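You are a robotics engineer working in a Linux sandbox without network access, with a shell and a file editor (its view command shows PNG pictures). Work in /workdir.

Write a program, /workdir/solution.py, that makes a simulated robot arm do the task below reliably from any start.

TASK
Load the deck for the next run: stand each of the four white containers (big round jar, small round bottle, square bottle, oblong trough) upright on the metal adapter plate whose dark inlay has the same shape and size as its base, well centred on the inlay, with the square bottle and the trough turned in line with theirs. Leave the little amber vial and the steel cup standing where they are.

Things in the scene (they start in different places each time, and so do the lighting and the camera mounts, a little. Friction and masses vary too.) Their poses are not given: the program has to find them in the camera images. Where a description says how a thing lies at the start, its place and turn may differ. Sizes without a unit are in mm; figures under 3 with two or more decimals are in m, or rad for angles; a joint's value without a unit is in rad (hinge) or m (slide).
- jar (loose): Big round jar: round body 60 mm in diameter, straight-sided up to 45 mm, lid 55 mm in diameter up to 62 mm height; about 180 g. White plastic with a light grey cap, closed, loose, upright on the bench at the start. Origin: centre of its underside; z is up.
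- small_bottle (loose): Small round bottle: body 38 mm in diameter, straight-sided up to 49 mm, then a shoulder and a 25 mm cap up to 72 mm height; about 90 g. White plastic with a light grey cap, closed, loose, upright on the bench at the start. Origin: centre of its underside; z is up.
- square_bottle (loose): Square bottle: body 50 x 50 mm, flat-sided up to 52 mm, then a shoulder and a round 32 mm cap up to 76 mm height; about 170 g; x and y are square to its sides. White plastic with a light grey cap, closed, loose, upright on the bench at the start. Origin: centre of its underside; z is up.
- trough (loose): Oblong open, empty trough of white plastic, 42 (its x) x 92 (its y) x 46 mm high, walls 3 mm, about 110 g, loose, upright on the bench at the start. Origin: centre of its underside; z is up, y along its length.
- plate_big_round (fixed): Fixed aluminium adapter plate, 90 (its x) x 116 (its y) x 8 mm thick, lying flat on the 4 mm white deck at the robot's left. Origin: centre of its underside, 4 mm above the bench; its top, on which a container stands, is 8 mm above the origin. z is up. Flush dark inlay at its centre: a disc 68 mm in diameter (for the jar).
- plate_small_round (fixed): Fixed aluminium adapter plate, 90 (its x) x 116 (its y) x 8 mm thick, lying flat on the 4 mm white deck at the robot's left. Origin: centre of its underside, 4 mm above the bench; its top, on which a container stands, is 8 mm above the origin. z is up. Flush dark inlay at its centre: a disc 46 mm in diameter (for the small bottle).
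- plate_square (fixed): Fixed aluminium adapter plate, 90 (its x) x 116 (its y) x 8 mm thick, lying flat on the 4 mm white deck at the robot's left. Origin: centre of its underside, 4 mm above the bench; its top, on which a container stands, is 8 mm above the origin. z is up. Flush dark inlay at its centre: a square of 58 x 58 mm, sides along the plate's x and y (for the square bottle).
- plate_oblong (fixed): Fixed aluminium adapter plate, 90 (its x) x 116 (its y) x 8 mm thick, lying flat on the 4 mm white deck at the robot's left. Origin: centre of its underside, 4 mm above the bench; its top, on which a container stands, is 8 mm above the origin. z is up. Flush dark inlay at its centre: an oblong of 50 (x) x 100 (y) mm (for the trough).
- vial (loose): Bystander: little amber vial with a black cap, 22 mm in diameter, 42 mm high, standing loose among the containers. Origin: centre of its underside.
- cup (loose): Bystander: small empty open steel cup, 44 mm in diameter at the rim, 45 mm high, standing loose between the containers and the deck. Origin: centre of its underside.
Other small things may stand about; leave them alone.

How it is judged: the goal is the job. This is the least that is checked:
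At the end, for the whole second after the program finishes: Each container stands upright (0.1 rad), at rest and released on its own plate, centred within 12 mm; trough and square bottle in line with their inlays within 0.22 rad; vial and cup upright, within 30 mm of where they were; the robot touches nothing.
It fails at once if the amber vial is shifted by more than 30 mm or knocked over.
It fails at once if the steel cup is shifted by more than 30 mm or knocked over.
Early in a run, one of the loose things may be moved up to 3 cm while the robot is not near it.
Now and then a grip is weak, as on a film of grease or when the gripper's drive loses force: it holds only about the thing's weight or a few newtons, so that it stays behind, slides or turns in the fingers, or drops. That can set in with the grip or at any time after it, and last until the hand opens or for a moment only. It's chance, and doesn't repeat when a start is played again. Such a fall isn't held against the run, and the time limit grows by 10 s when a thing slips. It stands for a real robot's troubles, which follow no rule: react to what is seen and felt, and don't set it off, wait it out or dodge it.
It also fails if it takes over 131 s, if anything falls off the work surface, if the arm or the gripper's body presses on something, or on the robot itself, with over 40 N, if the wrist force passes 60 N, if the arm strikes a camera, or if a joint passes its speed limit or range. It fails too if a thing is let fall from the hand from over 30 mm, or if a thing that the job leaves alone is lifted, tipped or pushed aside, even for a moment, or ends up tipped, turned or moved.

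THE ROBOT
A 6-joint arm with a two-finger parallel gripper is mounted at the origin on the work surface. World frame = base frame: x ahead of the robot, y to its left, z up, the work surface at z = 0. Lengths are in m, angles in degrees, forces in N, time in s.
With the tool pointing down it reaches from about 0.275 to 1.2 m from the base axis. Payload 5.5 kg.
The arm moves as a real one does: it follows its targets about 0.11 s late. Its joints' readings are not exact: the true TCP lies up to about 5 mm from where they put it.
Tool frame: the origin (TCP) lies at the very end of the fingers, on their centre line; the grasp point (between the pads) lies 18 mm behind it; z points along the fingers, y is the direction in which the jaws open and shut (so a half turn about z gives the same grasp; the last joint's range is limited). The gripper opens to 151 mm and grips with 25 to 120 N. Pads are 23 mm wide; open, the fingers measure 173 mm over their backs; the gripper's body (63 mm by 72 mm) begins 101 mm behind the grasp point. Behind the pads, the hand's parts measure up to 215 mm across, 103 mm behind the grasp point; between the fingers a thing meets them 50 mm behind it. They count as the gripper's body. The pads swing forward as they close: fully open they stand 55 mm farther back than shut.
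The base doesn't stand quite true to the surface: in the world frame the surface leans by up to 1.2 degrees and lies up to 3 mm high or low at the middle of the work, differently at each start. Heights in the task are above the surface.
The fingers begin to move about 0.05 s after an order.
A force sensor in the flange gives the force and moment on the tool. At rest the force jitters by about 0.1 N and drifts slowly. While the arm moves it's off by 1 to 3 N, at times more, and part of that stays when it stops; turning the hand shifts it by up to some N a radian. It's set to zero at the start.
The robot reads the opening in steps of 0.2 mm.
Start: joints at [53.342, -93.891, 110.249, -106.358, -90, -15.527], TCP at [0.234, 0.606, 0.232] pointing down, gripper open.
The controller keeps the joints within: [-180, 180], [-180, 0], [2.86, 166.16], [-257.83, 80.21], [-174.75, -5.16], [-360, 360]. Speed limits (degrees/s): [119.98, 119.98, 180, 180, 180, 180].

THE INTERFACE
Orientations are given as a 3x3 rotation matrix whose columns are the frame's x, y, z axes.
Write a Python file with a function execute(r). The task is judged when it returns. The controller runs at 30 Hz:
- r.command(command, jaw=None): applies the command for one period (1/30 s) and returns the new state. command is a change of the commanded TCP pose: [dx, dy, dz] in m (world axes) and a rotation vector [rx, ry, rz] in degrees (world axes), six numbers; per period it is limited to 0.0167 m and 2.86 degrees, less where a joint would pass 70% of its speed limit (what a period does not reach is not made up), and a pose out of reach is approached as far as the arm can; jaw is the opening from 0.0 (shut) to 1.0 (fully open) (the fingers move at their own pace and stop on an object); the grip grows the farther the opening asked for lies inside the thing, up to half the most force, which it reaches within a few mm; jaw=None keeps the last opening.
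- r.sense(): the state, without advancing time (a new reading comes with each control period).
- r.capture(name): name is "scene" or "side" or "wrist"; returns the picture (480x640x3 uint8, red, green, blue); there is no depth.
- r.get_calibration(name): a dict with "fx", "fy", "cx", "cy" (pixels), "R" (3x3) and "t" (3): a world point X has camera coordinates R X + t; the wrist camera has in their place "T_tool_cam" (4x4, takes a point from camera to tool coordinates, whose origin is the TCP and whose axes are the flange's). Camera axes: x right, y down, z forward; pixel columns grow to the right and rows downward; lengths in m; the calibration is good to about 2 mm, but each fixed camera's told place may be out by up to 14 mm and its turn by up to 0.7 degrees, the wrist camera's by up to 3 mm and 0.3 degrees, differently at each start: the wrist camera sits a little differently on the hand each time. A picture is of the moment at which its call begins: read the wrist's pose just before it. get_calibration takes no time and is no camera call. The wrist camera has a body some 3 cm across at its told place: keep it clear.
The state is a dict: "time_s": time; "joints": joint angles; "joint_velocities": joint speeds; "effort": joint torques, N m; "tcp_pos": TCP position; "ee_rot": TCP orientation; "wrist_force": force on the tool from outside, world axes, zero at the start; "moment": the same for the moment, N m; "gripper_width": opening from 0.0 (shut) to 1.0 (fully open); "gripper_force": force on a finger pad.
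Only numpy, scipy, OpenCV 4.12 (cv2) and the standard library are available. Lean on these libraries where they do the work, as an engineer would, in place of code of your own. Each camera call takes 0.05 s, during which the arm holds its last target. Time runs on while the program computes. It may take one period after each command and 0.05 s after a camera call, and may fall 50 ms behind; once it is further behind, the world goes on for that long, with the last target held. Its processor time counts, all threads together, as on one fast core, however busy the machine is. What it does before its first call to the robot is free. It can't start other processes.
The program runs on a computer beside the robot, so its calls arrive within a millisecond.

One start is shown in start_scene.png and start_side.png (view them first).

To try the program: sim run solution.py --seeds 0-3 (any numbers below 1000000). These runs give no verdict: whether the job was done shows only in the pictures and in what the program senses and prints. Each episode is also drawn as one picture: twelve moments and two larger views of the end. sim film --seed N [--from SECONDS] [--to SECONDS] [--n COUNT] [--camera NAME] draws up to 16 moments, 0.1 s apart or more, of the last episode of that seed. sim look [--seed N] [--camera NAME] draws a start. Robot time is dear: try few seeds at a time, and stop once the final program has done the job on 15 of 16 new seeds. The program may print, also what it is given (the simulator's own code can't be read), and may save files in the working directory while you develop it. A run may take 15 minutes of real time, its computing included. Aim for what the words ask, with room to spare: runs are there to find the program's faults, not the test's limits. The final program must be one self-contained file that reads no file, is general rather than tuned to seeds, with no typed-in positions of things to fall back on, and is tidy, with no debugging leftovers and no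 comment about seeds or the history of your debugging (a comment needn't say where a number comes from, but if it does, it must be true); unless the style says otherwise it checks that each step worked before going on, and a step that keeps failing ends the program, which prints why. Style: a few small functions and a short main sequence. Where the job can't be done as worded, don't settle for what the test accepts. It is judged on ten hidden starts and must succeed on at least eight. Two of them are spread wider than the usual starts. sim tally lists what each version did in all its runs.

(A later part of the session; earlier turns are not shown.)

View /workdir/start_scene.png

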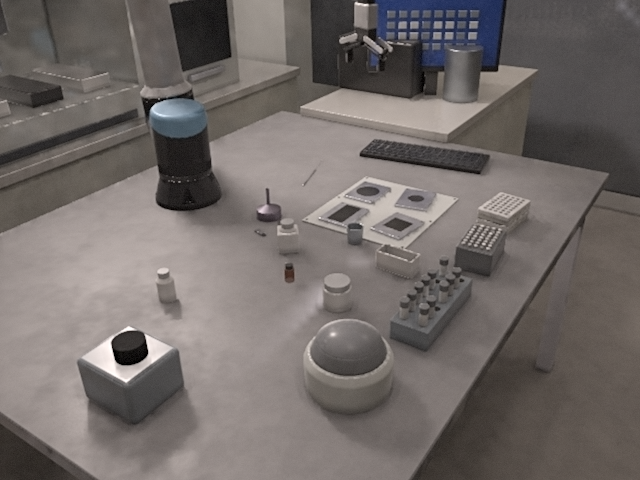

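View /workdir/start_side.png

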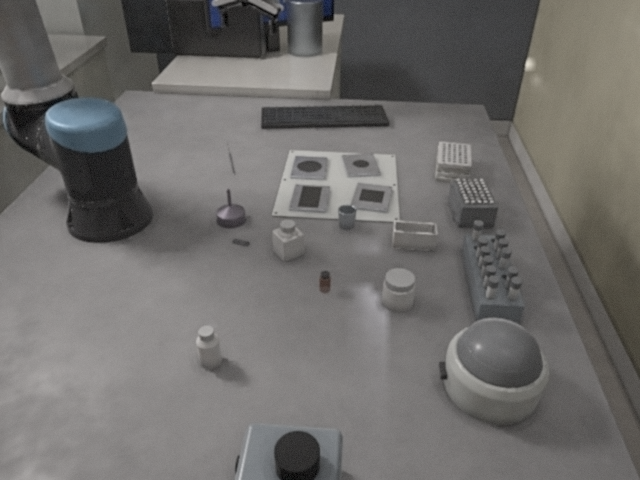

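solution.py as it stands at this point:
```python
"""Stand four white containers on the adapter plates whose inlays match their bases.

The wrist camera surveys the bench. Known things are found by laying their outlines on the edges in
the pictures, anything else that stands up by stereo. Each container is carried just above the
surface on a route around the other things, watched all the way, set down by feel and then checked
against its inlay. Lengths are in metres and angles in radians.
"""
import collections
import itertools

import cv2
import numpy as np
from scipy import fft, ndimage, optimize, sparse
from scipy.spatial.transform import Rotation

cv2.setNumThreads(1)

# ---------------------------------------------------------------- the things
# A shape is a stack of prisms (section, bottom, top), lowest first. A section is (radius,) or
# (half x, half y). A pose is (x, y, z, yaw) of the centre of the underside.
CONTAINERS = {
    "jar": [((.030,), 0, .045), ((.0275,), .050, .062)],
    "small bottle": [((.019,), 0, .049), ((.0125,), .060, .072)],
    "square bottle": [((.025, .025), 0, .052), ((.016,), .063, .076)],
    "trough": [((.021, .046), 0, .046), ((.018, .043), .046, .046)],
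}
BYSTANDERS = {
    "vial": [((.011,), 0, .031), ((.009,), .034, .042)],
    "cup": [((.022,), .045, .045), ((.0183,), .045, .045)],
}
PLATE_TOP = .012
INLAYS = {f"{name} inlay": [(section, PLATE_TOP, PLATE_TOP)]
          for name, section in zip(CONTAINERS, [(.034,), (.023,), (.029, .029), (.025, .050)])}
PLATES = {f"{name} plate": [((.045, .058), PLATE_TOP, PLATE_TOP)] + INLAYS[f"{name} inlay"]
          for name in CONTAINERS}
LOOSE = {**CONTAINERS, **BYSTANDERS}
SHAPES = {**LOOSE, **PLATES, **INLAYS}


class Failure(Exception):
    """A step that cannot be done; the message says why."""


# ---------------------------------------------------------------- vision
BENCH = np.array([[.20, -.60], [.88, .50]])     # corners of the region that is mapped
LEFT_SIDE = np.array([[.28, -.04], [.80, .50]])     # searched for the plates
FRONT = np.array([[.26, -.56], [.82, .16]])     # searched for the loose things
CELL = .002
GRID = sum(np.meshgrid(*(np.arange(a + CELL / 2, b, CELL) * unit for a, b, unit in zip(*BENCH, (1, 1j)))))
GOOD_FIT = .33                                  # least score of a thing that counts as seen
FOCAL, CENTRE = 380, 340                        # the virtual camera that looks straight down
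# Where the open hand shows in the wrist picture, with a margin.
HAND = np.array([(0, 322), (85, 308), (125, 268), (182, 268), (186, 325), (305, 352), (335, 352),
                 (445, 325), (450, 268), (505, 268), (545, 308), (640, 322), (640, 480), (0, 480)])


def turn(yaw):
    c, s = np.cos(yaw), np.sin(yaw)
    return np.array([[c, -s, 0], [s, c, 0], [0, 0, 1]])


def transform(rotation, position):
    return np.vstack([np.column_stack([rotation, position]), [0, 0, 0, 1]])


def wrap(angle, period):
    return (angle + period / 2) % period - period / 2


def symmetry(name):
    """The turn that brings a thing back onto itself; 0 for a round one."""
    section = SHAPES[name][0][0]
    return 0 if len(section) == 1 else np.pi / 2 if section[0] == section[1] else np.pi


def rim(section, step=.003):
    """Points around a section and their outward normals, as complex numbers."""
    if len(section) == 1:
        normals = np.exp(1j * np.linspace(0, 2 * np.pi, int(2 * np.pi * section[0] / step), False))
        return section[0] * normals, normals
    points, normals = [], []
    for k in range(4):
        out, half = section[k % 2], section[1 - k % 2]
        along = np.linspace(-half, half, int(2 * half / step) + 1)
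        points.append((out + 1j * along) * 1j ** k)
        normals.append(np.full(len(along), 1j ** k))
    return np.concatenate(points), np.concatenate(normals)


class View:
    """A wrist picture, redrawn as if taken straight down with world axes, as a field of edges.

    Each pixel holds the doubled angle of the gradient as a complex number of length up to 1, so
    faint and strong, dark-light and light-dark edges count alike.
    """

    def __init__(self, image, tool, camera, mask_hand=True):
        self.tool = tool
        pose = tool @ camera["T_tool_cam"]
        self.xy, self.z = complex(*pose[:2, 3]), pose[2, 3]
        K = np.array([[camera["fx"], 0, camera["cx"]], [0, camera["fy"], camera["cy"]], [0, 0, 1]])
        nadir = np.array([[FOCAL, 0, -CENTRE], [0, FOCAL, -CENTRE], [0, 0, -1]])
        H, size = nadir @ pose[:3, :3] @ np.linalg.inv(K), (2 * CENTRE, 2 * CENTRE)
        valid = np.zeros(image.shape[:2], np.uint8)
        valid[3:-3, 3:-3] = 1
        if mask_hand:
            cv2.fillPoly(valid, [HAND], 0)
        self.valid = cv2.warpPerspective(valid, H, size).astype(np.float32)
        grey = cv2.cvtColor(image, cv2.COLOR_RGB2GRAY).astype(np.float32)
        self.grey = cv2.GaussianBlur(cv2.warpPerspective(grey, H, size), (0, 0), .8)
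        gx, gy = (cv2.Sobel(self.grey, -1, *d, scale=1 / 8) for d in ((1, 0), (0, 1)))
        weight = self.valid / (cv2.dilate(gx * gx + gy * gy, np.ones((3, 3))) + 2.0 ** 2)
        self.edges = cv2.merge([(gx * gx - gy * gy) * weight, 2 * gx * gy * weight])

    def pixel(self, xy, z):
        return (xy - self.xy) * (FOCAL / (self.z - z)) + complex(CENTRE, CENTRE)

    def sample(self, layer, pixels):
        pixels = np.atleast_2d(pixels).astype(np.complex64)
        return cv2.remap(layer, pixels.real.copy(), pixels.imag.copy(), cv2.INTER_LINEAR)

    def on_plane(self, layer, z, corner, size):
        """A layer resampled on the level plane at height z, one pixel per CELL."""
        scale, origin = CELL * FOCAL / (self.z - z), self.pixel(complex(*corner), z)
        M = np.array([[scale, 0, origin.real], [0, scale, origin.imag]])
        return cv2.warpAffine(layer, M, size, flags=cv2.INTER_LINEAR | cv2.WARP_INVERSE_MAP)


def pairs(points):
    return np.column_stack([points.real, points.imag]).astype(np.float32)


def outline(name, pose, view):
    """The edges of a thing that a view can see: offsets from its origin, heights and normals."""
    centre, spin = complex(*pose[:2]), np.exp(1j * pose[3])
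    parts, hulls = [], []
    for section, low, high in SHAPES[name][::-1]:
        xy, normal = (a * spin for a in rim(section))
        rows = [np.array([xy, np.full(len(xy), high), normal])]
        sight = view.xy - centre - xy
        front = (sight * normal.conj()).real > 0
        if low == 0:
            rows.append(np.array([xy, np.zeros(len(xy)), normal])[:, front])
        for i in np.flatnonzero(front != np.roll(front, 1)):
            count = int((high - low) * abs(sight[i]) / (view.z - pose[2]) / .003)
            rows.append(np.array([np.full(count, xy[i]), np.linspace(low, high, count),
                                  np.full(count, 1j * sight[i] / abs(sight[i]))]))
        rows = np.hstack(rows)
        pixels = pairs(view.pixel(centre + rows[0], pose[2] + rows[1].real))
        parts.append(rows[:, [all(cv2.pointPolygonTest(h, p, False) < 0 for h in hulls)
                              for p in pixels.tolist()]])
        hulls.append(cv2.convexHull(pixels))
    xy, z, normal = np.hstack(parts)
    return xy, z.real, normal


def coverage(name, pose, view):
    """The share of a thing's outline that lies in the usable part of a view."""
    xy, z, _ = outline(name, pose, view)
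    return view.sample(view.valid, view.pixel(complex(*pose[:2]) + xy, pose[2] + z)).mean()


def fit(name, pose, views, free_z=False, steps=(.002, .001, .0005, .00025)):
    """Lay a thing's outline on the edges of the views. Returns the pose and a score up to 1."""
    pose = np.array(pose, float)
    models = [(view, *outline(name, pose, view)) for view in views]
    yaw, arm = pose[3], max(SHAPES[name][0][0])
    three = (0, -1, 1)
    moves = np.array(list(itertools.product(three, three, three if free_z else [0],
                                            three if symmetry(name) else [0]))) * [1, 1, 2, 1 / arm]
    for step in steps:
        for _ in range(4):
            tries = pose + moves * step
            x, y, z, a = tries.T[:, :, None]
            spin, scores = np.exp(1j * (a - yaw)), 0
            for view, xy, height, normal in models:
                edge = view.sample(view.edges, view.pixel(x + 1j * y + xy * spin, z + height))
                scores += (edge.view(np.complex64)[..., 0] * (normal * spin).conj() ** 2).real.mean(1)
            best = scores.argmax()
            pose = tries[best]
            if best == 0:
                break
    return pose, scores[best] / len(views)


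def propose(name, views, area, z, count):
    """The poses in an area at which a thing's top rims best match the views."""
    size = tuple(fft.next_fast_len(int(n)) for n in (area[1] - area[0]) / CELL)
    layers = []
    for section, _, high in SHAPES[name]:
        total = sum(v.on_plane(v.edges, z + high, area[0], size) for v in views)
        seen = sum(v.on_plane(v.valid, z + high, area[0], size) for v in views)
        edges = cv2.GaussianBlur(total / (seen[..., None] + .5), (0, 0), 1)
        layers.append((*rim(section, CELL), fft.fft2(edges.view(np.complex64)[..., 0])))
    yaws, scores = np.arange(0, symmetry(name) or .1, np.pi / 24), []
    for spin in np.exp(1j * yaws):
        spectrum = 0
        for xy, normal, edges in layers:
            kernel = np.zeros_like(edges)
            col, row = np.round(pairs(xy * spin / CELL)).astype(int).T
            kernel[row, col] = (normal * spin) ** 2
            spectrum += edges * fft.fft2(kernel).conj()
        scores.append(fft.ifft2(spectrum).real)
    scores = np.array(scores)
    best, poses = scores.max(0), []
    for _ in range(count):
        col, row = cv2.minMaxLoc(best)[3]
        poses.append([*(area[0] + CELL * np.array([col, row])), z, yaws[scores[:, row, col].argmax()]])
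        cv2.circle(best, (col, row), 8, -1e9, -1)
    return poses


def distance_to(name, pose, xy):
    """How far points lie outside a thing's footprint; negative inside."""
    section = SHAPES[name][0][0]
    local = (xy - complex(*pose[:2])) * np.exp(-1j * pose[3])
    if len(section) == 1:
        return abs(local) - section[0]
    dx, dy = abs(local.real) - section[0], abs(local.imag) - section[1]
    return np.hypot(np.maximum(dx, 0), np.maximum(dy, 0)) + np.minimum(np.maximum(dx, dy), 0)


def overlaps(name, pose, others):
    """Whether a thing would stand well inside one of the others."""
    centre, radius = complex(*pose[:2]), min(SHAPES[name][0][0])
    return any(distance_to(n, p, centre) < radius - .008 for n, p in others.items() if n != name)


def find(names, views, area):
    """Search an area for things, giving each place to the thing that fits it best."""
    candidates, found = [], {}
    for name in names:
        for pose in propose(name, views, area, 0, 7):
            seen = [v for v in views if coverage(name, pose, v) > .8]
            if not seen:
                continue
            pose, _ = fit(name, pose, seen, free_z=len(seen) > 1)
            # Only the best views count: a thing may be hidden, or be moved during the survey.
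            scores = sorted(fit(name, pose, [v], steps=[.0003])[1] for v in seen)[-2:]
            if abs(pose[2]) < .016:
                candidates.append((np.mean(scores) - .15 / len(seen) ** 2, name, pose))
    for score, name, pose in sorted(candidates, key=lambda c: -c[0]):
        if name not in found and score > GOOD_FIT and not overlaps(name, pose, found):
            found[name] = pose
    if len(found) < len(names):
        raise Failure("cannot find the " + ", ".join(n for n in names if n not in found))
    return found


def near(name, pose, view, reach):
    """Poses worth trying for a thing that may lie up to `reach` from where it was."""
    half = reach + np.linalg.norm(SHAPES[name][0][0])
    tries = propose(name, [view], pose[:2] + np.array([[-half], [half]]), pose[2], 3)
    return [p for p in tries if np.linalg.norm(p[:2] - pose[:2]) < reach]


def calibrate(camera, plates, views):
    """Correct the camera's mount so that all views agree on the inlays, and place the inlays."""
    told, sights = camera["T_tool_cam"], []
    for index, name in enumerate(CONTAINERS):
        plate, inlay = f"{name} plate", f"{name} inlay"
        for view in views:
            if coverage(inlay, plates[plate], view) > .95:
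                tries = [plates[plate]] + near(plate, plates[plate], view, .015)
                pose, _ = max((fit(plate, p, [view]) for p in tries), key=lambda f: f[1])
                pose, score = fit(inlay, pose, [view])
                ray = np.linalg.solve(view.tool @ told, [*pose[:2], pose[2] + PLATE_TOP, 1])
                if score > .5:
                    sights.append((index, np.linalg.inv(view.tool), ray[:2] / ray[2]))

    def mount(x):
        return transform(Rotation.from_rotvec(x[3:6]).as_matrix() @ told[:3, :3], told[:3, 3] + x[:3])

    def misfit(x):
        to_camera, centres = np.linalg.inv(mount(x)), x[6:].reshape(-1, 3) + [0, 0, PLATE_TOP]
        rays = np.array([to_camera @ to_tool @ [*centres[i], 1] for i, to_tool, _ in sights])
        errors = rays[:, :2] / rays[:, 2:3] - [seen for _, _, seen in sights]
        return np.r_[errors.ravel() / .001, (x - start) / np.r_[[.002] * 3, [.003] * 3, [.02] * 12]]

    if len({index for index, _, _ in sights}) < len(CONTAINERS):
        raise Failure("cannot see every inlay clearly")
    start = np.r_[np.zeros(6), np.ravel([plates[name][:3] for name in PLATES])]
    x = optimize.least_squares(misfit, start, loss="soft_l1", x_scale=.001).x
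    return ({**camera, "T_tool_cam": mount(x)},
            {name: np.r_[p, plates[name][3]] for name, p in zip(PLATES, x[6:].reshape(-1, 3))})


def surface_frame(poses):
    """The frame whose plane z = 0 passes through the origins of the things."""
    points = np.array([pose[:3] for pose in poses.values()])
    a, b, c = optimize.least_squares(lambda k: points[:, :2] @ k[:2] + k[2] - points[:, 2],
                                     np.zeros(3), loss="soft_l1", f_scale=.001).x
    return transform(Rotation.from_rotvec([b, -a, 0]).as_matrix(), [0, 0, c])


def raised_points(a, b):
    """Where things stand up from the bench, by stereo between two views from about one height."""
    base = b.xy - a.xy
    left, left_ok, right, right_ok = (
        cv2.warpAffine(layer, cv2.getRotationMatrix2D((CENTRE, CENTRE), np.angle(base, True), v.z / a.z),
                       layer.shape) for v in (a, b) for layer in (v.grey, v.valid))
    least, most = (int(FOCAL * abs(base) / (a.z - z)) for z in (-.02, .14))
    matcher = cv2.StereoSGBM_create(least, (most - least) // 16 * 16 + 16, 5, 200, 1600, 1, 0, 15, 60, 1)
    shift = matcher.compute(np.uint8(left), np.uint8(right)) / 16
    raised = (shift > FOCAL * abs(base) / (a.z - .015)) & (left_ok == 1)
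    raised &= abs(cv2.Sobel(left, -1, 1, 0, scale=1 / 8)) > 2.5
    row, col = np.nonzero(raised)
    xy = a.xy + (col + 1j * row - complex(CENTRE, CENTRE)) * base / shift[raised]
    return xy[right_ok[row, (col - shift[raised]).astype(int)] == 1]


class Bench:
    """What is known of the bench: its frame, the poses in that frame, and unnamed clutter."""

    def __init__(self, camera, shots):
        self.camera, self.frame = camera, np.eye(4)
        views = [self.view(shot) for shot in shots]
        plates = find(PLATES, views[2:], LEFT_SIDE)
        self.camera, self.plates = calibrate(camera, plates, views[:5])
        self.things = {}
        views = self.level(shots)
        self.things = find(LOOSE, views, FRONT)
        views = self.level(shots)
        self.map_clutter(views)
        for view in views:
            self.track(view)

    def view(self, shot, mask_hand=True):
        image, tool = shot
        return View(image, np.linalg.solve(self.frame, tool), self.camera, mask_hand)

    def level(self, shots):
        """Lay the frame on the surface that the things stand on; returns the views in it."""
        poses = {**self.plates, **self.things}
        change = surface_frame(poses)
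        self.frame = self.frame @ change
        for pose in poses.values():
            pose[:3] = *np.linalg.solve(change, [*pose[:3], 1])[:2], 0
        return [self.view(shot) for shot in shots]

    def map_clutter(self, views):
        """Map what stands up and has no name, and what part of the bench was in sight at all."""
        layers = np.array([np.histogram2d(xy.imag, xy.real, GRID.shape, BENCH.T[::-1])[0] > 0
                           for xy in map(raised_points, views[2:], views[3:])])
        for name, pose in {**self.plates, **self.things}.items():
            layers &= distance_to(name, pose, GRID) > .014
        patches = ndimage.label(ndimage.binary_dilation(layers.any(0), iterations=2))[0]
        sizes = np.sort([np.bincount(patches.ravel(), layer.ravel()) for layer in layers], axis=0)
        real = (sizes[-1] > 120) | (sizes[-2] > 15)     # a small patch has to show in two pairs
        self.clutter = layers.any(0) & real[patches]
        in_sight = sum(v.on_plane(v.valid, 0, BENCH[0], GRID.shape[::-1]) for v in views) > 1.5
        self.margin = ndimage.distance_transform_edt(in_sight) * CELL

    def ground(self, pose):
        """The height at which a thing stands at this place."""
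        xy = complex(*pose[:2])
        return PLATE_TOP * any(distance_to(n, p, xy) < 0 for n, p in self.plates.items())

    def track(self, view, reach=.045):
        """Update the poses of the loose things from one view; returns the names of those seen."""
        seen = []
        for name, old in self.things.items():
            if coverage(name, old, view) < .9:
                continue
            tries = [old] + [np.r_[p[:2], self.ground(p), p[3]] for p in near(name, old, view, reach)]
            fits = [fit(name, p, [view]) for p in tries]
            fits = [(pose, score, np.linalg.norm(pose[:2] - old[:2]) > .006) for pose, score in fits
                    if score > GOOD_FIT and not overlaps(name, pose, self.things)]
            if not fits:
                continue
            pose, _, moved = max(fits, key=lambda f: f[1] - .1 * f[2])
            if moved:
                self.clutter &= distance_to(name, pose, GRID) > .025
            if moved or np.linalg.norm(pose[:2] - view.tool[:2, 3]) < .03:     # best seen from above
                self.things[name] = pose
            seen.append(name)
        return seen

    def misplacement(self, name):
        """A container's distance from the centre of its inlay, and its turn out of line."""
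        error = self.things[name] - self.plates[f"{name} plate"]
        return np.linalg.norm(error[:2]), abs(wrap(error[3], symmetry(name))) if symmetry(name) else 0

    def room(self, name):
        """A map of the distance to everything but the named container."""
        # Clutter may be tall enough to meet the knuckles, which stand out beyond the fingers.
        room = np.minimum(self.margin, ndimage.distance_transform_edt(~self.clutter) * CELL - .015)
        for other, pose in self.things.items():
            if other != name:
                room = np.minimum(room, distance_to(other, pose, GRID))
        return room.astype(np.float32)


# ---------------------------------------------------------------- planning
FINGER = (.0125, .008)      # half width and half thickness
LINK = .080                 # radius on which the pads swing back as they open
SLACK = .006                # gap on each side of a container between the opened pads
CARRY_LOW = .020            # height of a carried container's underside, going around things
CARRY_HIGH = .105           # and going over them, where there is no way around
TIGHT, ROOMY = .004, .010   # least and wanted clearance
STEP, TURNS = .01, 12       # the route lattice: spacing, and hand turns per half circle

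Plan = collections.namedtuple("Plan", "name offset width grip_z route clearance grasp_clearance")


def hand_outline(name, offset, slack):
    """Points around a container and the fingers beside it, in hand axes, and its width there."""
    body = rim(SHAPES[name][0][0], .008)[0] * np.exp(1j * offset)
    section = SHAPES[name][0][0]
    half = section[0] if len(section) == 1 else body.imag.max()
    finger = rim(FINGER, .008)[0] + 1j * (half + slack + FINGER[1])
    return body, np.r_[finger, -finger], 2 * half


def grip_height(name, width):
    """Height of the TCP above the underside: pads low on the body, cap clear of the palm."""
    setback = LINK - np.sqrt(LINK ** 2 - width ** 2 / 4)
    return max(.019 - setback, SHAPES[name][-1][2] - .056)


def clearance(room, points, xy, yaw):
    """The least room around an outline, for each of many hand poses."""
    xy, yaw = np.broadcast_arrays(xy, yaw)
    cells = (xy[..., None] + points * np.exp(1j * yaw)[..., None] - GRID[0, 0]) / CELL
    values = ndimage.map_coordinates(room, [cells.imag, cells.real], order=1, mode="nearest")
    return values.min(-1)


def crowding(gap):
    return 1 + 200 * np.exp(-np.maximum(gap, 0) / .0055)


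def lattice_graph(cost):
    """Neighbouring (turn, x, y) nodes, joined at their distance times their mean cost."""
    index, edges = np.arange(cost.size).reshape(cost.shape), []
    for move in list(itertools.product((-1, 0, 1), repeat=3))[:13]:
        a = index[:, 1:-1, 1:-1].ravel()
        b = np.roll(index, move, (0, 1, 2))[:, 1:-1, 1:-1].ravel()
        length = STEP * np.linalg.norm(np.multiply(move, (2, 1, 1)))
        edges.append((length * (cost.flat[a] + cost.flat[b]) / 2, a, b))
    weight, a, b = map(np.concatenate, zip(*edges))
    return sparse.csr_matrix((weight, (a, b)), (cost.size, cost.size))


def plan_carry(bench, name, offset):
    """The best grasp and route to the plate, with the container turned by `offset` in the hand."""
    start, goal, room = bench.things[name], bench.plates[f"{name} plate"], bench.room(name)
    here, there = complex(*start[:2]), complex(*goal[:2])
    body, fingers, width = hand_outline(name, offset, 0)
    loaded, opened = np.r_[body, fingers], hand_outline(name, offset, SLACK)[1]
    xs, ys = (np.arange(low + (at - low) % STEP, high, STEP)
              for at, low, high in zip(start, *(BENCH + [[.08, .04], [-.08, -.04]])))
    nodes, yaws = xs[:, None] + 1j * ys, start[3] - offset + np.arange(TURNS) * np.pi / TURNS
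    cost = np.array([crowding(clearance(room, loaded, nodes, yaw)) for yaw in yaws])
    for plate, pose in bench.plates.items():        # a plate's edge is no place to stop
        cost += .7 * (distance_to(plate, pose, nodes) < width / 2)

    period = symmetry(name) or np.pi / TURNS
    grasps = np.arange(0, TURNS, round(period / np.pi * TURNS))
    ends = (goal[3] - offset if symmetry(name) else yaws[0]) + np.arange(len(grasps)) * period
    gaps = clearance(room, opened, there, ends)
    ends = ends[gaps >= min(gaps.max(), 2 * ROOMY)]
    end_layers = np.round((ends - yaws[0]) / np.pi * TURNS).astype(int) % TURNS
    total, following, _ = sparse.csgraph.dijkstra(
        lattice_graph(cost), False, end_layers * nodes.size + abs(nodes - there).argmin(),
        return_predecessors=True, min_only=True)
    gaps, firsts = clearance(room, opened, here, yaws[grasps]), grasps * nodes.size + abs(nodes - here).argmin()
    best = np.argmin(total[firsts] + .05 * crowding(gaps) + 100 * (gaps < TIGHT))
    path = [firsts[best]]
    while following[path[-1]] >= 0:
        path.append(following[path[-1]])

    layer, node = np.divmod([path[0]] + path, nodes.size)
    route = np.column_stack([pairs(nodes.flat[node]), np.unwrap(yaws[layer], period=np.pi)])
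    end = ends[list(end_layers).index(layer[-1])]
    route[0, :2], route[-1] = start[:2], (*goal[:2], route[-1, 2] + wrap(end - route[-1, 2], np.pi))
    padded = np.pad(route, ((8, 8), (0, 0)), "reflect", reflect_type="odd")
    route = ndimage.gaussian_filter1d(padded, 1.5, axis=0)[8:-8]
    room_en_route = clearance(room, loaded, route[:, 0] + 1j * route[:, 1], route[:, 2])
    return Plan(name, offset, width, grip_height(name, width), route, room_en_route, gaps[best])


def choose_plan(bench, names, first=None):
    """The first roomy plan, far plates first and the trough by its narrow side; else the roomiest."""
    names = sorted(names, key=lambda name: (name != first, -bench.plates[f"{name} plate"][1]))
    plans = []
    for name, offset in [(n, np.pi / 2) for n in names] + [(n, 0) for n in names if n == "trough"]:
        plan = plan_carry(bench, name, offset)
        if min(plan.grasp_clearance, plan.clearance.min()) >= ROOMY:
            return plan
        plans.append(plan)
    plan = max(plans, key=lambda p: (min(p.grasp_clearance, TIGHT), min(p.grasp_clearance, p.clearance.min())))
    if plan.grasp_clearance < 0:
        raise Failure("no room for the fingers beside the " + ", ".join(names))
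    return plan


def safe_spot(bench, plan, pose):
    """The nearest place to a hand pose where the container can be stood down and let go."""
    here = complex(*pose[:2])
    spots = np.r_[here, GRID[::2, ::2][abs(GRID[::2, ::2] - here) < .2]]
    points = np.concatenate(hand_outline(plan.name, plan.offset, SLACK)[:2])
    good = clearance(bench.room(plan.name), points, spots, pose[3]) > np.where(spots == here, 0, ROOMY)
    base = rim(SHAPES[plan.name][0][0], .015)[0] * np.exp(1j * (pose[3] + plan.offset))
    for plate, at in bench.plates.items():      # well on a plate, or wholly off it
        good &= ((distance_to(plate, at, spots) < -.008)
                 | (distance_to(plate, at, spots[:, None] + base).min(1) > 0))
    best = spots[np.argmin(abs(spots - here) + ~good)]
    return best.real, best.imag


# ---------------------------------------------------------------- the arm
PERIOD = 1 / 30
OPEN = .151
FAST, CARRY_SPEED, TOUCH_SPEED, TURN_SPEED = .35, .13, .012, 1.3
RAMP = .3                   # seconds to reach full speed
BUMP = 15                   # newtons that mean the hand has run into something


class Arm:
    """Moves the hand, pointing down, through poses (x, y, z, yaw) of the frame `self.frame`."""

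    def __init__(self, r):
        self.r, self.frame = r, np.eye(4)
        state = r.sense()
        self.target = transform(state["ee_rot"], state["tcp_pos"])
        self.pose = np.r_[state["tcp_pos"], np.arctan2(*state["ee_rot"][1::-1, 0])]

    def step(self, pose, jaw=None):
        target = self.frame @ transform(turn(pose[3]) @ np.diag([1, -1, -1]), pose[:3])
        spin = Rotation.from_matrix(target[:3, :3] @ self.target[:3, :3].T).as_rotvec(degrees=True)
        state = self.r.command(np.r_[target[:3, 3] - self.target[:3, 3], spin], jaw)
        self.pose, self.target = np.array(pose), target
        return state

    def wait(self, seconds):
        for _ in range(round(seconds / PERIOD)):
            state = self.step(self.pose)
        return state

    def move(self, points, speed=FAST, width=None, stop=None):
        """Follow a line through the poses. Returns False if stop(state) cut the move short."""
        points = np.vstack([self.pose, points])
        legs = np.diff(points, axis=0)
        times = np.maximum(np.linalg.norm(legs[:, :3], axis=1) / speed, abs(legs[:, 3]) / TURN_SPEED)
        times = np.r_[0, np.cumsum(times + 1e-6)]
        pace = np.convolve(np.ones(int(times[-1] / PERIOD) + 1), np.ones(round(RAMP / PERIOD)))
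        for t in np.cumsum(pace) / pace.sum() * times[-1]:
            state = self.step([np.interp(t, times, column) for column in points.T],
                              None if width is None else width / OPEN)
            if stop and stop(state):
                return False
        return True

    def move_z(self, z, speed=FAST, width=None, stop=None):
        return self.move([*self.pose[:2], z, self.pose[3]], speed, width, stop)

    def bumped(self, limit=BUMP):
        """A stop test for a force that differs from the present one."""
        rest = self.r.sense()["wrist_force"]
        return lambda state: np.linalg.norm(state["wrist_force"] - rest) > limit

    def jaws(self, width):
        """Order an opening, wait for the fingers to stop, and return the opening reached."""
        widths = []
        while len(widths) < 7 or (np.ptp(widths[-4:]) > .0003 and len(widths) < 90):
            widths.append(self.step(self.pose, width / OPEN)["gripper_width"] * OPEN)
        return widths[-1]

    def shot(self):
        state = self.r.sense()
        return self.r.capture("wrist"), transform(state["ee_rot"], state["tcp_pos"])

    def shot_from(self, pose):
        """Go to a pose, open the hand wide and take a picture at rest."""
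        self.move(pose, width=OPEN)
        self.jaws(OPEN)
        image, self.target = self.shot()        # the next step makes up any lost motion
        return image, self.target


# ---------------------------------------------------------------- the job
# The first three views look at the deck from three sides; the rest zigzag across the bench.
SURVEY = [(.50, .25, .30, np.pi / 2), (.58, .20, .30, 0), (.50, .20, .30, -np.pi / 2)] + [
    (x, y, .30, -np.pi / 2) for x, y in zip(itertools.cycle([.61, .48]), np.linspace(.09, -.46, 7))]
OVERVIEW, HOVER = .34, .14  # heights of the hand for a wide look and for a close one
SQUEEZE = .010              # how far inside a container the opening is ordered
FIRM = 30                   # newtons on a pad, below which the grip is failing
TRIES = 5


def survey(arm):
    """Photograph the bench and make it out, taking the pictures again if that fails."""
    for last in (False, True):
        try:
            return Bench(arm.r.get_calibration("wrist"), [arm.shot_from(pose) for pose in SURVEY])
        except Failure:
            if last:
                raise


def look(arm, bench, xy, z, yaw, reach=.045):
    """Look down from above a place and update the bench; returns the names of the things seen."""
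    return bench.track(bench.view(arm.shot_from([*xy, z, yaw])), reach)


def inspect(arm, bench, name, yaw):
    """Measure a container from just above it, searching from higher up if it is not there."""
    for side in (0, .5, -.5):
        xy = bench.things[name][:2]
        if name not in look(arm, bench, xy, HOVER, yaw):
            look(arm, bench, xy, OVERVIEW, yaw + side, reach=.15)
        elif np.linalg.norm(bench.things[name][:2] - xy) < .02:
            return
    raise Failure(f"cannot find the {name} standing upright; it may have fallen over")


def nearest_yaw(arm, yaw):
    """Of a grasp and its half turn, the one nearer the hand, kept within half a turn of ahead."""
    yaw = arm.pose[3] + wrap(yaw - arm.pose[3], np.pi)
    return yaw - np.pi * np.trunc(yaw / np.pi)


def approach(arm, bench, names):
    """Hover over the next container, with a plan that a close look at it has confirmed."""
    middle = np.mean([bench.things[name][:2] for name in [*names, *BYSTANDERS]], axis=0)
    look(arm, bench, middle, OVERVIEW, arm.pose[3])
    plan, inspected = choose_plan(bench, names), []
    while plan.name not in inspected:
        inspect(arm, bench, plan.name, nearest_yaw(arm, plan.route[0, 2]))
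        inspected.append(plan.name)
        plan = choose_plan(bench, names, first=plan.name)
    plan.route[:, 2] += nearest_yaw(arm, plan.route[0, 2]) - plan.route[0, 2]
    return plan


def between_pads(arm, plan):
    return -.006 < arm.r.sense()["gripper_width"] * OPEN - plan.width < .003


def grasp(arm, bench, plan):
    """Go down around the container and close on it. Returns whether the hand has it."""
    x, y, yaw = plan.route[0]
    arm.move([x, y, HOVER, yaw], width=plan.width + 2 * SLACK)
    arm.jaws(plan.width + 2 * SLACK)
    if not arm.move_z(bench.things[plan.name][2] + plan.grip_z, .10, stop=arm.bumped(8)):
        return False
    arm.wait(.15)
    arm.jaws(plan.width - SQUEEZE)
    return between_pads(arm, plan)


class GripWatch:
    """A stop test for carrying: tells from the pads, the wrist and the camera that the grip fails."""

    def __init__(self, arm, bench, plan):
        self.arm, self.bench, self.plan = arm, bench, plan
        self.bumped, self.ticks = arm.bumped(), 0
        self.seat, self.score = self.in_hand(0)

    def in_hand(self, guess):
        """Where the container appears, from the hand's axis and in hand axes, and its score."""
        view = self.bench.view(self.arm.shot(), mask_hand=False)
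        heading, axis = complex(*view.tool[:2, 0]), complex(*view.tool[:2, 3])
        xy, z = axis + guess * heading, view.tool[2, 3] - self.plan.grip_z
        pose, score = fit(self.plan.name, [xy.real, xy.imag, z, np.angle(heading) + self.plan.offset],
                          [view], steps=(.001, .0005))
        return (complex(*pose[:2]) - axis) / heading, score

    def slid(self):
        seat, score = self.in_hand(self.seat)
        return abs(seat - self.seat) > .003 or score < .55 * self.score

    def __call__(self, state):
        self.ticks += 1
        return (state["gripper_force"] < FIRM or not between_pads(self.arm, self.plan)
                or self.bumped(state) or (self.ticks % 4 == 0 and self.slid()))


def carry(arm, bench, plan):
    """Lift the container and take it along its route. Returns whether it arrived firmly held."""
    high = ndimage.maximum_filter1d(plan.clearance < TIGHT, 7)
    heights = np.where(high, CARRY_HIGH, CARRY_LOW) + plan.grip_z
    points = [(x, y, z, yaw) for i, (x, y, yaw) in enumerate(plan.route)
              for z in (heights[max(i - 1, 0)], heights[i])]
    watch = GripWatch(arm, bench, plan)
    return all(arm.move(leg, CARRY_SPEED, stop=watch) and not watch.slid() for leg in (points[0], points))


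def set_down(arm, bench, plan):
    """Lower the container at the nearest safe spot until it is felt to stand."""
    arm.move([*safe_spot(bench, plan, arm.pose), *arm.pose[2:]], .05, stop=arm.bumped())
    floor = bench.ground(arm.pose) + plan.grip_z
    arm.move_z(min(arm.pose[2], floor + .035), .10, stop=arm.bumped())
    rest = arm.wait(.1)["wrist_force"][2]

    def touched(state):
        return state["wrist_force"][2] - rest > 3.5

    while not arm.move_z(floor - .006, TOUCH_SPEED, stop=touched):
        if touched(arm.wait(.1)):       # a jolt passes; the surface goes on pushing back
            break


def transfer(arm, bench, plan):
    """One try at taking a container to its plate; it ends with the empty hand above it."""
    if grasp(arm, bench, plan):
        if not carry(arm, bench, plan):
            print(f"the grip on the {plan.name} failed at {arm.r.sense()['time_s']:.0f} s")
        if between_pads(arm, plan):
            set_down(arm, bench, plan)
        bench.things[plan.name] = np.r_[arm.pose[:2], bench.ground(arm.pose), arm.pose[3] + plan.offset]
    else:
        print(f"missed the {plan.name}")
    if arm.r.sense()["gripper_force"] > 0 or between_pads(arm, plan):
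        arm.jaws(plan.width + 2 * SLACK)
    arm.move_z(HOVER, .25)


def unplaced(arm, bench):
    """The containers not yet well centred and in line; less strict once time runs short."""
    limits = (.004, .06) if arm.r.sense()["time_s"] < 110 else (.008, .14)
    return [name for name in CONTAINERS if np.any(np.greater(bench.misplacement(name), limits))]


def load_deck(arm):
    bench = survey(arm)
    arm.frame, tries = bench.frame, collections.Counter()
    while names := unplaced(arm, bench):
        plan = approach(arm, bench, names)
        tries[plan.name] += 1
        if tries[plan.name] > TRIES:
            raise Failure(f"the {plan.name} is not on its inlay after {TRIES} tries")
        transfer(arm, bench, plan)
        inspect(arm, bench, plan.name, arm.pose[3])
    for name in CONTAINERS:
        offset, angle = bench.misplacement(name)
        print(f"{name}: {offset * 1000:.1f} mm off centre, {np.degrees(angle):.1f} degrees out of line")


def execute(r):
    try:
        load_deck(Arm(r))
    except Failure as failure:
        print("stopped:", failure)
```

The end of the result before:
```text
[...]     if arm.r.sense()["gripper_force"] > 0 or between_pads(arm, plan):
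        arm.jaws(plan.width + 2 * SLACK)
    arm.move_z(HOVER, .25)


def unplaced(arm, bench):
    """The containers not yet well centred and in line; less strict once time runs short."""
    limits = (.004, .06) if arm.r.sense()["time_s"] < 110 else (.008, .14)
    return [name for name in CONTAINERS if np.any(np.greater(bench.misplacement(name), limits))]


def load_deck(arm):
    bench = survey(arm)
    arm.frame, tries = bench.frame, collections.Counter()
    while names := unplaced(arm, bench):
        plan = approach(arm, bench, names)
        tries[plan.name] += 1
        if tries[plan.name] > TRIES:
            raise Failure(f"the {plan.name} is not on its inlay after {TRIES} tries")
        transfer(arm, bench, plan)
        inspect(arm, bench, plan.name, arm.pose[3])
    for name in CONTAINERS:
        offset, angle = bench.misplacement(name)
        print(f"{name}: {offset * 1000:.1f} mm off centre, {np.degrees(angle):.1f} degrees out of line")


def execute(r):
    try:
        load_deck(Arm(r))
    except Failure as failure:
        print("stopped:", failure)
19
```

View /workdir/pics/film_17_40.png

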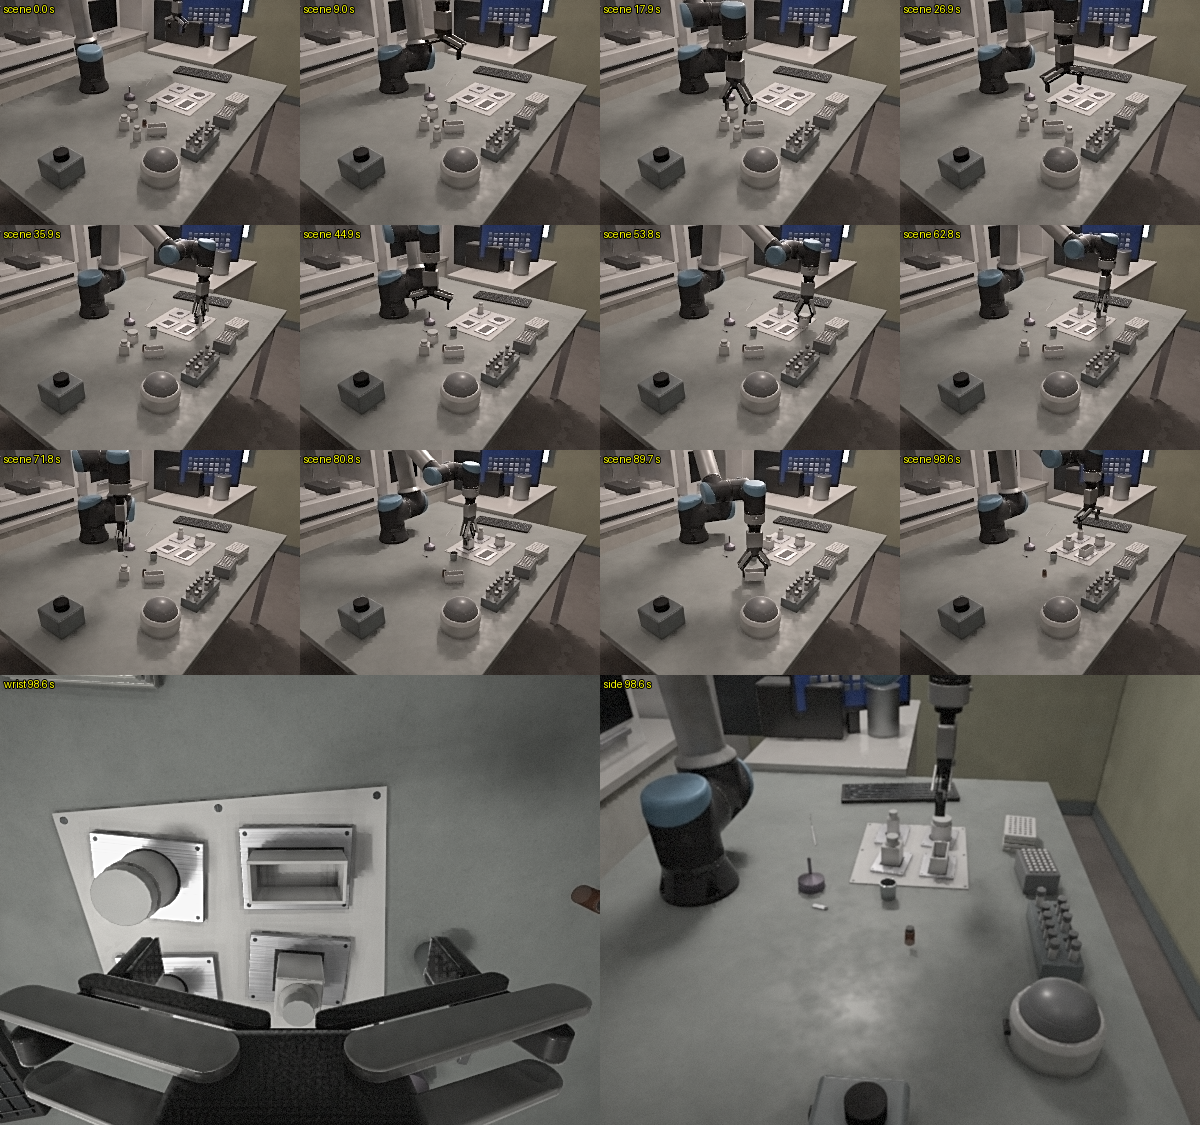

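```bash
cd /workdir; python3 - <<'E'
s=open('solution.py').read()
def rep(a,b):
    global s
    assert a in s,a
    s=s.replace(a,b)
rep("Lengths are in metres and angles in radians.","Lengths are in metres and angles in radians; a point or direction in the plane is\noften a complex number x + iy.")
a=s.index("BENCH = np.array");b=s.index("# Where the open hand")
s=s[:a]+'''BENCH = np.array([[.20, -.60], [.88, .50]])         # corners of the region that is mapped
LEFT_SIDE = np.array([[.28, -.04], [.80, .50]])     # searched for the plates
FRONT = np.array([[.26, -.56], [.82, .16]])         # searched for the loose things
CELL = .002
GRID = (np.arange(BENCH[0, 0] + CELL / 2, BENCH[1, 0], CELL)
        + 1j * np.arange(BENCH[0, 1] + CELL / 2, BENCH[1, 1], CELL)[:, None])
GOOD_FIT = .33              # least score of a thing that counts as seen
FOCAL, CENTRE = 380, 340    # the virtual camera that looks straight down
'''+s[b:]
rep('''    yaw, arm = pose[3], max(SHAPES[name][0][0])
    three = (0, -1, 1)
    moves = np.array(list(itertools.product(three, three, three if free_z else [0],
                                            three if symmetry(name) else [0]))) * [1, 1, 2, 1 / arm]
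''','''    yaw, radius = pose[3], max(SHAPES[name][0][0])
    choices = [(0, -1, 1) if free else (0,) for free in (True, True, free_z, symmetry(name))]
    moves = np.array(list(itertools.product(*choices))) * [1, 1, 2, 1 / radius]
''')
rep('''                scores += (edge.view(np.complex64)[..., 0] * (normal * spin).conj() ** 2).real.mean(1)
''','''                scores += (as_complex(edge) * (normal * spin).conj() ** 2).real.mean(1)
''')
rep("edges.view(np.complex64)[..., 0]","as_complex(edges)")
rep('''def outline(name''','''def as_complex(layers):
    return layers.view(np.complex64)[..., 0]


def outline(name''')
rep('''        poses.append([*(area[0] + CELL * np.array([col, row])), z, yaws[scores[:, row, col].argmax()]])
''','''        x, y = area[0] + CELL * np.array([col, row])
        poses.append([x, y, z, yaws[scores[:, row, col].argmax()]])
''')
rep('''        return transform(Rotation.from_rotvec(x[3:6]).as_matrix() @ told[:3, :3], told[:3, 3] + x[:3])
''','''        tilt = Rotation.from_rotvec(x[3:6]).as_matrix()
        return transform(tilt @ told[:3, :3], told[:3, 3] + x[:3])
''')
rep('''        return np.r_[errors.ravel() / .001, (x - start) / np.r_[[.002] * 3, [.003] * 3, [.02] * 12]]
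''','''        return np.r_[errors.ravel() / .001, (x - start) / leeway]
''')
rep('''    start = np.r_[np.zeros(6), np.ravel([plates[name][:3] for name in PLATES])]
''','''    # The unknowns: the mount's shift, the mount's turn, and the origin of each plate.
    start = np.r_[np.zeros(6), np.ravel([plates[name][:3] for name in PLATES])]
    leeway = np.repeat([.002, .003, .02], [3, 3, 12])
''')
a=s.index("    left, left_ok, right, right_ok");b=s.index("    shift = matcher")
s=s[:a]+'''
    def rectified(view):
        M = cv2.getRotationMatrix2D((CENTRE, CENTRE), np.angle(base, deg=True), view.z / a.z)
        return [cv2.warpAffine(layer, M, layer.shape) for layer in (view.grey, view.valid)]

    (left, left_ok), (right, right_ok) = rectified(a), rectified(b)
    least, most = (int(FOCAL * abs(base) / (a.z - z)) for z in (-.02, .14))
    matcher = cv2.StereoSGBM_create(
        minDisparity=least, numDisparities=(most - least) // 16 * 16 + 16, blockSize=5, P1=200,
        P2=1600, disp12MaxDiff=1, uniquenessRatio=15, speckleWindowSize=60, speckleRange=1)
'''+s[b:]
a=s.index("def plan_carry");b=s.index("def safe_spot")
s=s[:a]+'''def smooth(route):
    """Round off a route's corners, keeping its ends."""
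    padded = np.pad(route, ((8, 8), (0, 0)), "reflect", reflect_type="odd")
    return ndimage.gaussian_filter1d(padded, 1.5, axis=0)[8:-8]


def find_route(nodes, cost, starts, start_costs, ends):
    """The cheapest way through the lattice between hand poses given as (x + iy, yaws).

    The lattice's first layer has the first start yaw. Returns rows (x, y, yaw) and the start used.
    """
    def node_numbers(xy, yaws):
        layers = np.round((yaws - starts[1][0]) / np.pi * TURNS).astype(int) % TURNS
        return list(layers * nodes.size + abs(nodes - xy).argmin())

    firsts, lasts = node_numbers(*starts), node_numbers(*ends)
    total, following, _ = csgraph.dijkstra(lattice_graph(cost), directed=False, indices=lasts,
                                           return_predecessors=True, min_only=True)
    best = np.argmin(total[firsts] + start_costs)
    path = [firsts[best]] * 2
    while following[path[-1]] >= 0:
        path.append(following[path[-1]])
    layers, places = np.divmod(path, nodes.size)
    xy, yaw = nodes.flat[places], np.unwrap(starts[1][0] + layers * np.pi / TURNS, period=np.pi)
    xy[0], xy[-1] = starts[0], ends[0]
    yaw[-1] += wrap(ends[1][lasts.index(path[-1])] - yaw[-1], np.pi)
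    return smooth(np.column_stack([xy.real, xy.imag, yaw])), best


def plan_carry(bench, name, offset):
    """The best grasp and route to the plate, with the container turned by `offset` in the hand."""
    start, goal, room = bench.things[name], bench.plates[f"{name} plate"], bench.room(name)
    here, there = complex(*start[:2]), complex(*goal[:2])
    body, fingers, width = hand_outline(name, offset, 0)
    loaded, opened = np.r_[body, fingers], hand_outline(name, offset, SLACK)[1]

    xs, ys = (np.arange(low + (at - low) % STEP, high, STEP) for at, low, high in zip(start, *LANES))
    nodes, turns = xs[:, None] + 1j * ys, np.arange(TURNS) * np.pi / TURNS
    cost = np.array([crowding(clearance(room, loaded, nodes, start[3] - offset + t)) for t in turns])
    for plate, pose in bench.plates.items():        # a plate's edge is a poor place to drop on
        cost += .7 * (distance_to(plate, pose, nodes) < width / 2)

    alike = np.arange(0, 3, symmetry(name) or np.pi / TURNS) - offset
    grasps, releases = start[3] + alike, (goal if symmetry(name) else start)[3] + alike
    gaps = clearance(room, opened, there, releases)
    releases = releases[gaps >= min(gaps.max(), 2 * ROOMY)]
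    gaps = clearance(room, opened, here, grasps)
    grasp_costs = .05 * crowding(gaps) + 100 * (gaps < TIGHT)
    route, best = find_route(nodes, cost, (here, grasps), grasp_costs, (there, releases))
    room_en_route = clearance(room, loaded, route[:, 0] + 1j * route[:, 1], route[:, 2])
    return Plan(name, offset, width, grip_height(name, width), route, room_en_route, gaps[best])


def choose_plan(bench, names, first=None):
    """The first roomy plan (far plates first, the trough lengthwise last), else the roomiest."""
    def least_room(plan):
        return min(plan.grasp_clearance, plan.clearance.min())

    names = sorted(names, key=lambda name: (name != first, -bench.plates[f"{name} plate"][1]))
    plans = []
    for name, offset in [(n, np.pi / 2) for n in names] + [(n, 0) for n in names if n == "trough"]:
        plans.append(plan_carry(bench, name, offset))
        if least_room(plans[-1]) >= ROOMY:
            return plans[-1]
    plan = max(plans, key=lambda p: (min(p.grasp_clearance, TIGHT), least_room(p)))
    if plan.grasp_clearance < 0:
        raise Failure("no room for the fingers beside the " + ", ".join(names))
    return plan


'''+s[b:]
rep("from scipy.spatial","from scipy.sparse import csgraph\nfrom scipy.spatial")
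rep("\nPlan = collections","LANES = BENCH + [[.08, .04], [-.08, -.04]]      # and its corners\n\nPlan = collections")
rep('''def grasp(arm''','''def holding(arm, plan):
    """Whether anything is in the hand, however badly held."""
    return between_pads(arm, plan) or arm.r.sense()["gripper_force"] > .5


def grasp(arm''')
rep('''        if between_pads(arm, plan):
            set_down''','''        if holding(arm, plan):
            set_down''')
rep('''    if arm.r.sense()["gripper_force"] > 0 or between_pads(arm, plan):''','''    if holding(arm, plan):''')
rep('''        bench.things[plan.name] = np.r_[arm.pose[:2], bench.ground(arm.pose), arm.pose[3] + plan.offset]
''','''        x, y, _, yaw = arm.pose
        bench.things[plan.name] = np.array([x, y, bench.ground(arm.pose), yaw + plan.offset])
''')
rep('''    return all(arm.move(leg, CARRY_SPEED, stop=watch) and not watch.slid() for leg in (points[0], points))''','''    return all(arm.move(leg, CARRY_SPEED, stop=watch) and not watch.slid()
               for leg in (points[0], points))''')
rep('''        pose, score = fit(self.plan.name, [xy.real, xy.imag, z, np.angle(heading) + self.plan.offset],
                          [view], steps=(.001, .0005))
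''','''        pose = [xy.real, xy.imag, z, np.angle(heading) + self.plan.offset]
        pose, score = fit(self.plan.name, pose, [view], steps=(.001, .0005))
''')
rep('''        """Order an opening, wait for the fingers to stop, and return the opening reached."""''','''        """Order an opening and wait for the fingers to stop."""''')
rep('''        return widths[-1]\n''','')
rep('''SURVEY = [(.50, .25, .30, np.pi / 2), (.58, .20, .30, 0), (.50, .20, .30, -np.pi / 2)] + [
    (x, y, .30, -np.pi / 2) for x, y in zip(itertools.cycle([.61, .48]), np.linspace(.09, -.46, 7))]''','''SURVEY = [(.50, .25, .30, np.pi / 2), (.58, .20, .30, 0), (.50, .20, .30, -np.pi / 2)] + [
    (.48 if i % 2 else .61, y, .30, -np.pi / 2) for i, y in enumerate(np.linspace(.09, -.46, 7))]''')
rep('''        print(f"{name}: {offset * 1000:.1f} mm off centre, {np.degrees(angle):.1f} degrees out of line")''','''        print(f"{name}: {offset * 1000:.1f} mm off centre, {np.degrees(angle):.1f} deg out of line")''')
open('solution.py','w').write(s)
E
awk 'length>102' solution.py; sed -n '/^class Bench/,/^def crowding/p' solution.py
cat > t9.py <<'E'
import pickle
from solution import *
np.set_printoptions(precision=3,suppress=True)
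d=pickle.load(open('runs/5.pkl','rb'))
b=Bench(d['cal'],[(cv2.imdecode(i,1),transform(s['ee_rot'],s['tcp_pos'])) for s,i in d['shots'][:10]])
for n in CONTAINERS:
    p=plan_carry(b,n,np.pi/2);print(n,p.grasp_clearance,p.clearance.min(),len(p.route),p.route[[0,-1]].ravel(),b.things[n],b.plates[n+' plate'])
for n in CONTAINERS: b.things[n]=b.plates[n+' plate']+[.003,-.004,.012,.1]
for n in CONTAINERS:
    p=plan_carry(b,n,np.pi/2);print(n,p.grasp_clearance,len(p.route),p.route[0]-b.things[n][[0,1,3]],p.route[-1]-b.plates[n+' plate'][[0,1,3]])
E
python3 t9.py
```

```text
    good = clearance(bench.room(plan.name), points, spots, pose[3]) > np.where(spots == here, 0, ROOMY)
class Bench:
    """What is known of the bench: its frame, the poses in that frame, and unnamed clutter."""

    def __init__(self, camera, shots):
        self.camera, self.frame = camera, np.eye(4)
        views = [self.view(shot) for shot in shots]
        plates = find(PLATES, views[2:], LEFT_SIDE)
        self.camera, self.plates = calibrate(camera, plates, views[:5])
        self.things = {}
        views = self.level(shots)
        self.things = find(LOOSE, views, FRONT)
        views = self.level(shots)
        self.map_clutter(views)
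        for view in views:
            self.track(view)

    def view(self, shot, mask_hand=True):
        image, tool = shot
        return View(image, np.linalg.solve(self.frame, tool), self.camera, mask_hand)

    def level(self, shots):
        """Lay the frame on the surface that the things stand on; returns the views in it."""
        poses = {**self.plates, **self.things}
        change = surface_frame(poses)
        self.frame = self.frame @ change
        for pose in poses.values():
            pose[:3] = *np.linalg.solve(change, [*pose[:3], 1])[:2], 0
        return [self.view(shot) for shot in shots]

    def map_clutter(self, views):
        """Map what stands up and has no name, and what part of the bench was in sight at all."""
        layers = np.array([np.histogram2d(xy.imag, xy.real, GRID.shape, BENCH.T[::-1])[0] > 0
                           for xy in map(raised_points, views[2:], views[3:])])
        for name, pose in {**self.plates, **self.things}.items():
            layers &= distance_to(name, pose, GRID) > .014
        patches = ndimage.label(ndimage.binary_dilation(layers.any(0), iterations=2))[0]
        sizes = np.sort([np.bincount(patches.ravel(), layer.ravel()) for layer in layers], axis=0)
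        real = (sizes[-1] > 120) | (sizes[-2] > 15)     # a small patch has to show in two pairs
        self.clutter = layers.any(0) & real[patches]
        in_sight = sum(v.on_plane(v.valid, 0, BENCH[0], GRID.shape[::-1]) for v in views) > 1.5
        self.margin = ndimage.distance_transform_edt(in_sight) * CELL

    def ground(self, pose):
        """The height at which a thing stands at this place."""
        xy = complex(*pose[:2])
        return PLATE_TOP * any(distance_to(n, p, xy) < 0 for n, p in self.plates.items())

    def track(self, view, reach=.045):
        """Update the poses of the loose things from one view; returns the names of those seen."""
        seen = []
        for name, old in self.things.items():
            if coverage(name, old, view) < .9:
                continue
            tries = [old] + [np.r_[p[:2], self.ground(p), p[3]] for p in near(name, old, view, reach)]
            fits = [fit(name, p, [view]) for p in tries]
            fits = [(pose, score, np.linalg.norm(pose[:2] - old[:2]) > .006) for pose, score in fits
                    if score > GOOD_FIT and not overlaps(name, pose, self.things)]
            if not fits:
                continue
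            pose, _, moved = max(fits, key=lambda f: f[1] - .1 * f[2])
            if moved:
                self.clutter &= distance_to(name, pose, GRID) > .025
            if moved or np.linalg.norm(pose[:2] - view.tool[:2, 3]) < .03:     # best seen from above
                self.things[name] = pose
            seen.append(name)
        return seen

    def misplacement(self, name):
        """A container's distance from the centre of its inlay, and its turn out of line."""
        error = self.things[name] - self.plates[f"{name} plate"]
        return np.linalg.norm(error[:2]), abs(wrap(error[3], symmetry(name))) if symmetry(name) else 0

    def room(self, name):
        """A map of the distance to everything but the named container."""
        # Clutter may be tall enough to meet the knuckles, which stand out beyond the fingers.
        room = np.minimum(self.margin, ndimage.distance_transform_edt(~self.clutter) * CELL - .015)
        for other, pose in self.things.items():
            if other != name:
                room = np.minimum(room, distance_to(other, pose, GRID))
        return room.astype(np.float32)


# ---------------------------------------------------------------- planning
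FINGER = (.0125, .008)      # half width and half thickness
LINK = .080                 # radius on which the pads swing back as they open
SLACK = .006                # gap on each side of a container between the opened pads
CARRY_LOW = .020            # height of a carried container's underside, going around things
CARRY_HIGH = .105           # and going over them, where there is no way around
TIGHT, ROOMY = .004, .010   # least and wanted clearance
STEP, TURNS = .01, 12       # the route lattice: spacing, and hand turns per half circle
LANES = BENCH + [[.08, .04], [-.08, -.04]]      # and its corners

Plan = collections.namedtuple("Plan", "name offset width grip_z route clearance grasp_clearance")


def hand_outline(name, offset, slack):
    """Points around a container and the fingers beside it, in hand axes, and its width there."""
    body = rim(SHAPES[name][0][0], .008)[0] * np.exp(1j * offset)
    section = SHAPES[name][0][0]
    half = section[0] if len(section) == 1 else body.imag.max()
    finger = rim(FINGER, .008)[0] + 1j * (half + slack + FINGER[1])
    return body, np.r_[finger, -finger], 2 * half


def grip_height(name, width):
    """Height of the TCP above the underside: pads low on the body, cap clear of the palm."""
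    setback = LINK - np.sqrt(LINK ** 2 - width ** 2 / 4)
    return max(.019 - setback, SHAPES[name][-1][2] - .056)


def clearance(room, points, xy, yaw):
    """The least room around an outline, for each of many hand poses."""
    xy, yaw = np.broadcast_arrays(xy, yaw)
    cells = (xy[..., None] + points * np.exp(1j * yaw)[..., None] - GRID[0, 0]) / CELL
    values = ndimage.map_coordinates(room, [cells.imag, cells.real], order=1, mode="nearest")
    return values.min(-1)


def crowding(gap):
jar 0.0788407 0.045509197 41 [ 0.416 -0.09   0.     0.607  0.287  0.   ] [ 0.416 -0.09   0.     0.   ] [0.607 0.287 0.    0.053]
small bottle 0.045339234 0.02603118 38 [ 0.608 -0.19   0.524  0.461  0.146  0.785] [ 0.608 -0.19   0.     0.   ] [0.461 0.146 0.    3.049]
square bottle 0.06165924 0.027123842 75 [ 0.499 -0.3   -0.363  0.48   0.303  0.053] [ 0.499 -0.3    0.     1.208] [0.48  0.303 0.    0.053]
trough 0.079320796 0.051737927 20 [ 0.627 -0.052 -0.764  0.597  0.131 -1.461] [ 0.627 -0.052  0.     0.807] [0.597 0.131 0.    0.109]
jar 0.061318416 2 [ 0.     0.    -0.785] [ 0.     0.    -0.685]
small bottle 0.074984536 2 [ 0.     0.    -0.524] [ 0.     0.    -0.424]
square bottle 0.08036874 2 [0. 0. 0.] [ 0.  0. -0.]
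trough 0.07321091 2 [ 0.     0.    -1.571] [ 0.     0.    -1.571]
```

```bash
cd /workdir; python3 - <<'E'
s=open('solution.py').read()
s=s.replace('''    good = clearance(bench.room(plan.name), points, spots, pose[3]) > np.where(spots == here, 0, ROOMY)
''','''    room = clearance(bench.room(plan.name), points, spots, pose[3])
    good = room > np.where(spots == here, 0, ROOMY)
''')
open('solution.py','w').write(s)
E
sim run solution.py --seeds 100-103
```

```text
seed 100: ran (82.58 s, 3.42 s of it while the program computed)
  peaks (forces smoothed over 0.04 s; joint_speed as a share of its limit): {'wrist_N': 22.35, 'joint_speed': 0.42}
  printed:
    jar: 0.6 mm off centre, 0.0 deg out of line
    small bottle: 1.0 mm off centre, 0.0 deg out of line
    square bottle: 1.2 mm off centre, 1.1 deg out of line
    trough: 1.5 mm off centre, 0.3 deg out of line
seed 101: ran (90.43 s, 2.93 s of it while the program computed)
  peaks (forces smoothed over 0.04 s; joint_speed as a share of its limit): {'wrist_N': 24.33, 'joint_speed': 0.47}
  printed:
    the grip on the small bottle failed at 55 s
    jar: 0.8 mm off centre, 0.0 deg out of line
    small bottle: 0.8 mm off centre, 0.0 deg out of line
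    square bottle: 1.2 mm off centre, 1.1 deg out of line
    trough: 1.8 mm off centre, 0.0 deg out of line
seed 102: ran (96.52 s, 4.36 s of it while the program computed)
  peaks (forces smoothed over 0.04 s; joint_speed as a share of its limit): {'wrist_N': 22.53, 'joint_speed': 0.47}
  printed:
    the grip on the jar failed at 21 s
    the grip on the small bottle failed at 61 s
    jar: 2.8 mm off centre, 0.0 deg out of line
    small bottle: 0.6 mm off centre, 0.0 deg out of line
    square bottle: 0.4 mm off centre, 0.8 deg out of line
    trough: 1.7 mm off centre, 0.3 deg out of line
seed 103: ran (87.18 s, 3.3 s of it while the program computed)
  peaks (forces smoothed over 0.04 s; joint_speed as a share of its limit): {'wrist_N': 24.85, 'joint_speed': 0.52}
  printed:
    jar: 1.8 mm off centre, 0.0 deg out of line
    small bottle: 1.0 mm off centre, 0.0 deg out of line
    square bottle: 1.3 mm off centre, 0.6 deg out of line
    trough: 1.3 mm off centre, 0.1 deg out of line
seed 100 drawn, picture: /workdir/pics/film_21_100.png
seed 101 drawn, picture: /workdir/pics/film_21_101.png
seed 102 drawn, picture: /workdir/pics/film_21_102.png
seed 103 drawn, picture: /workdir/pics/film_21_103.png
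4 run
```

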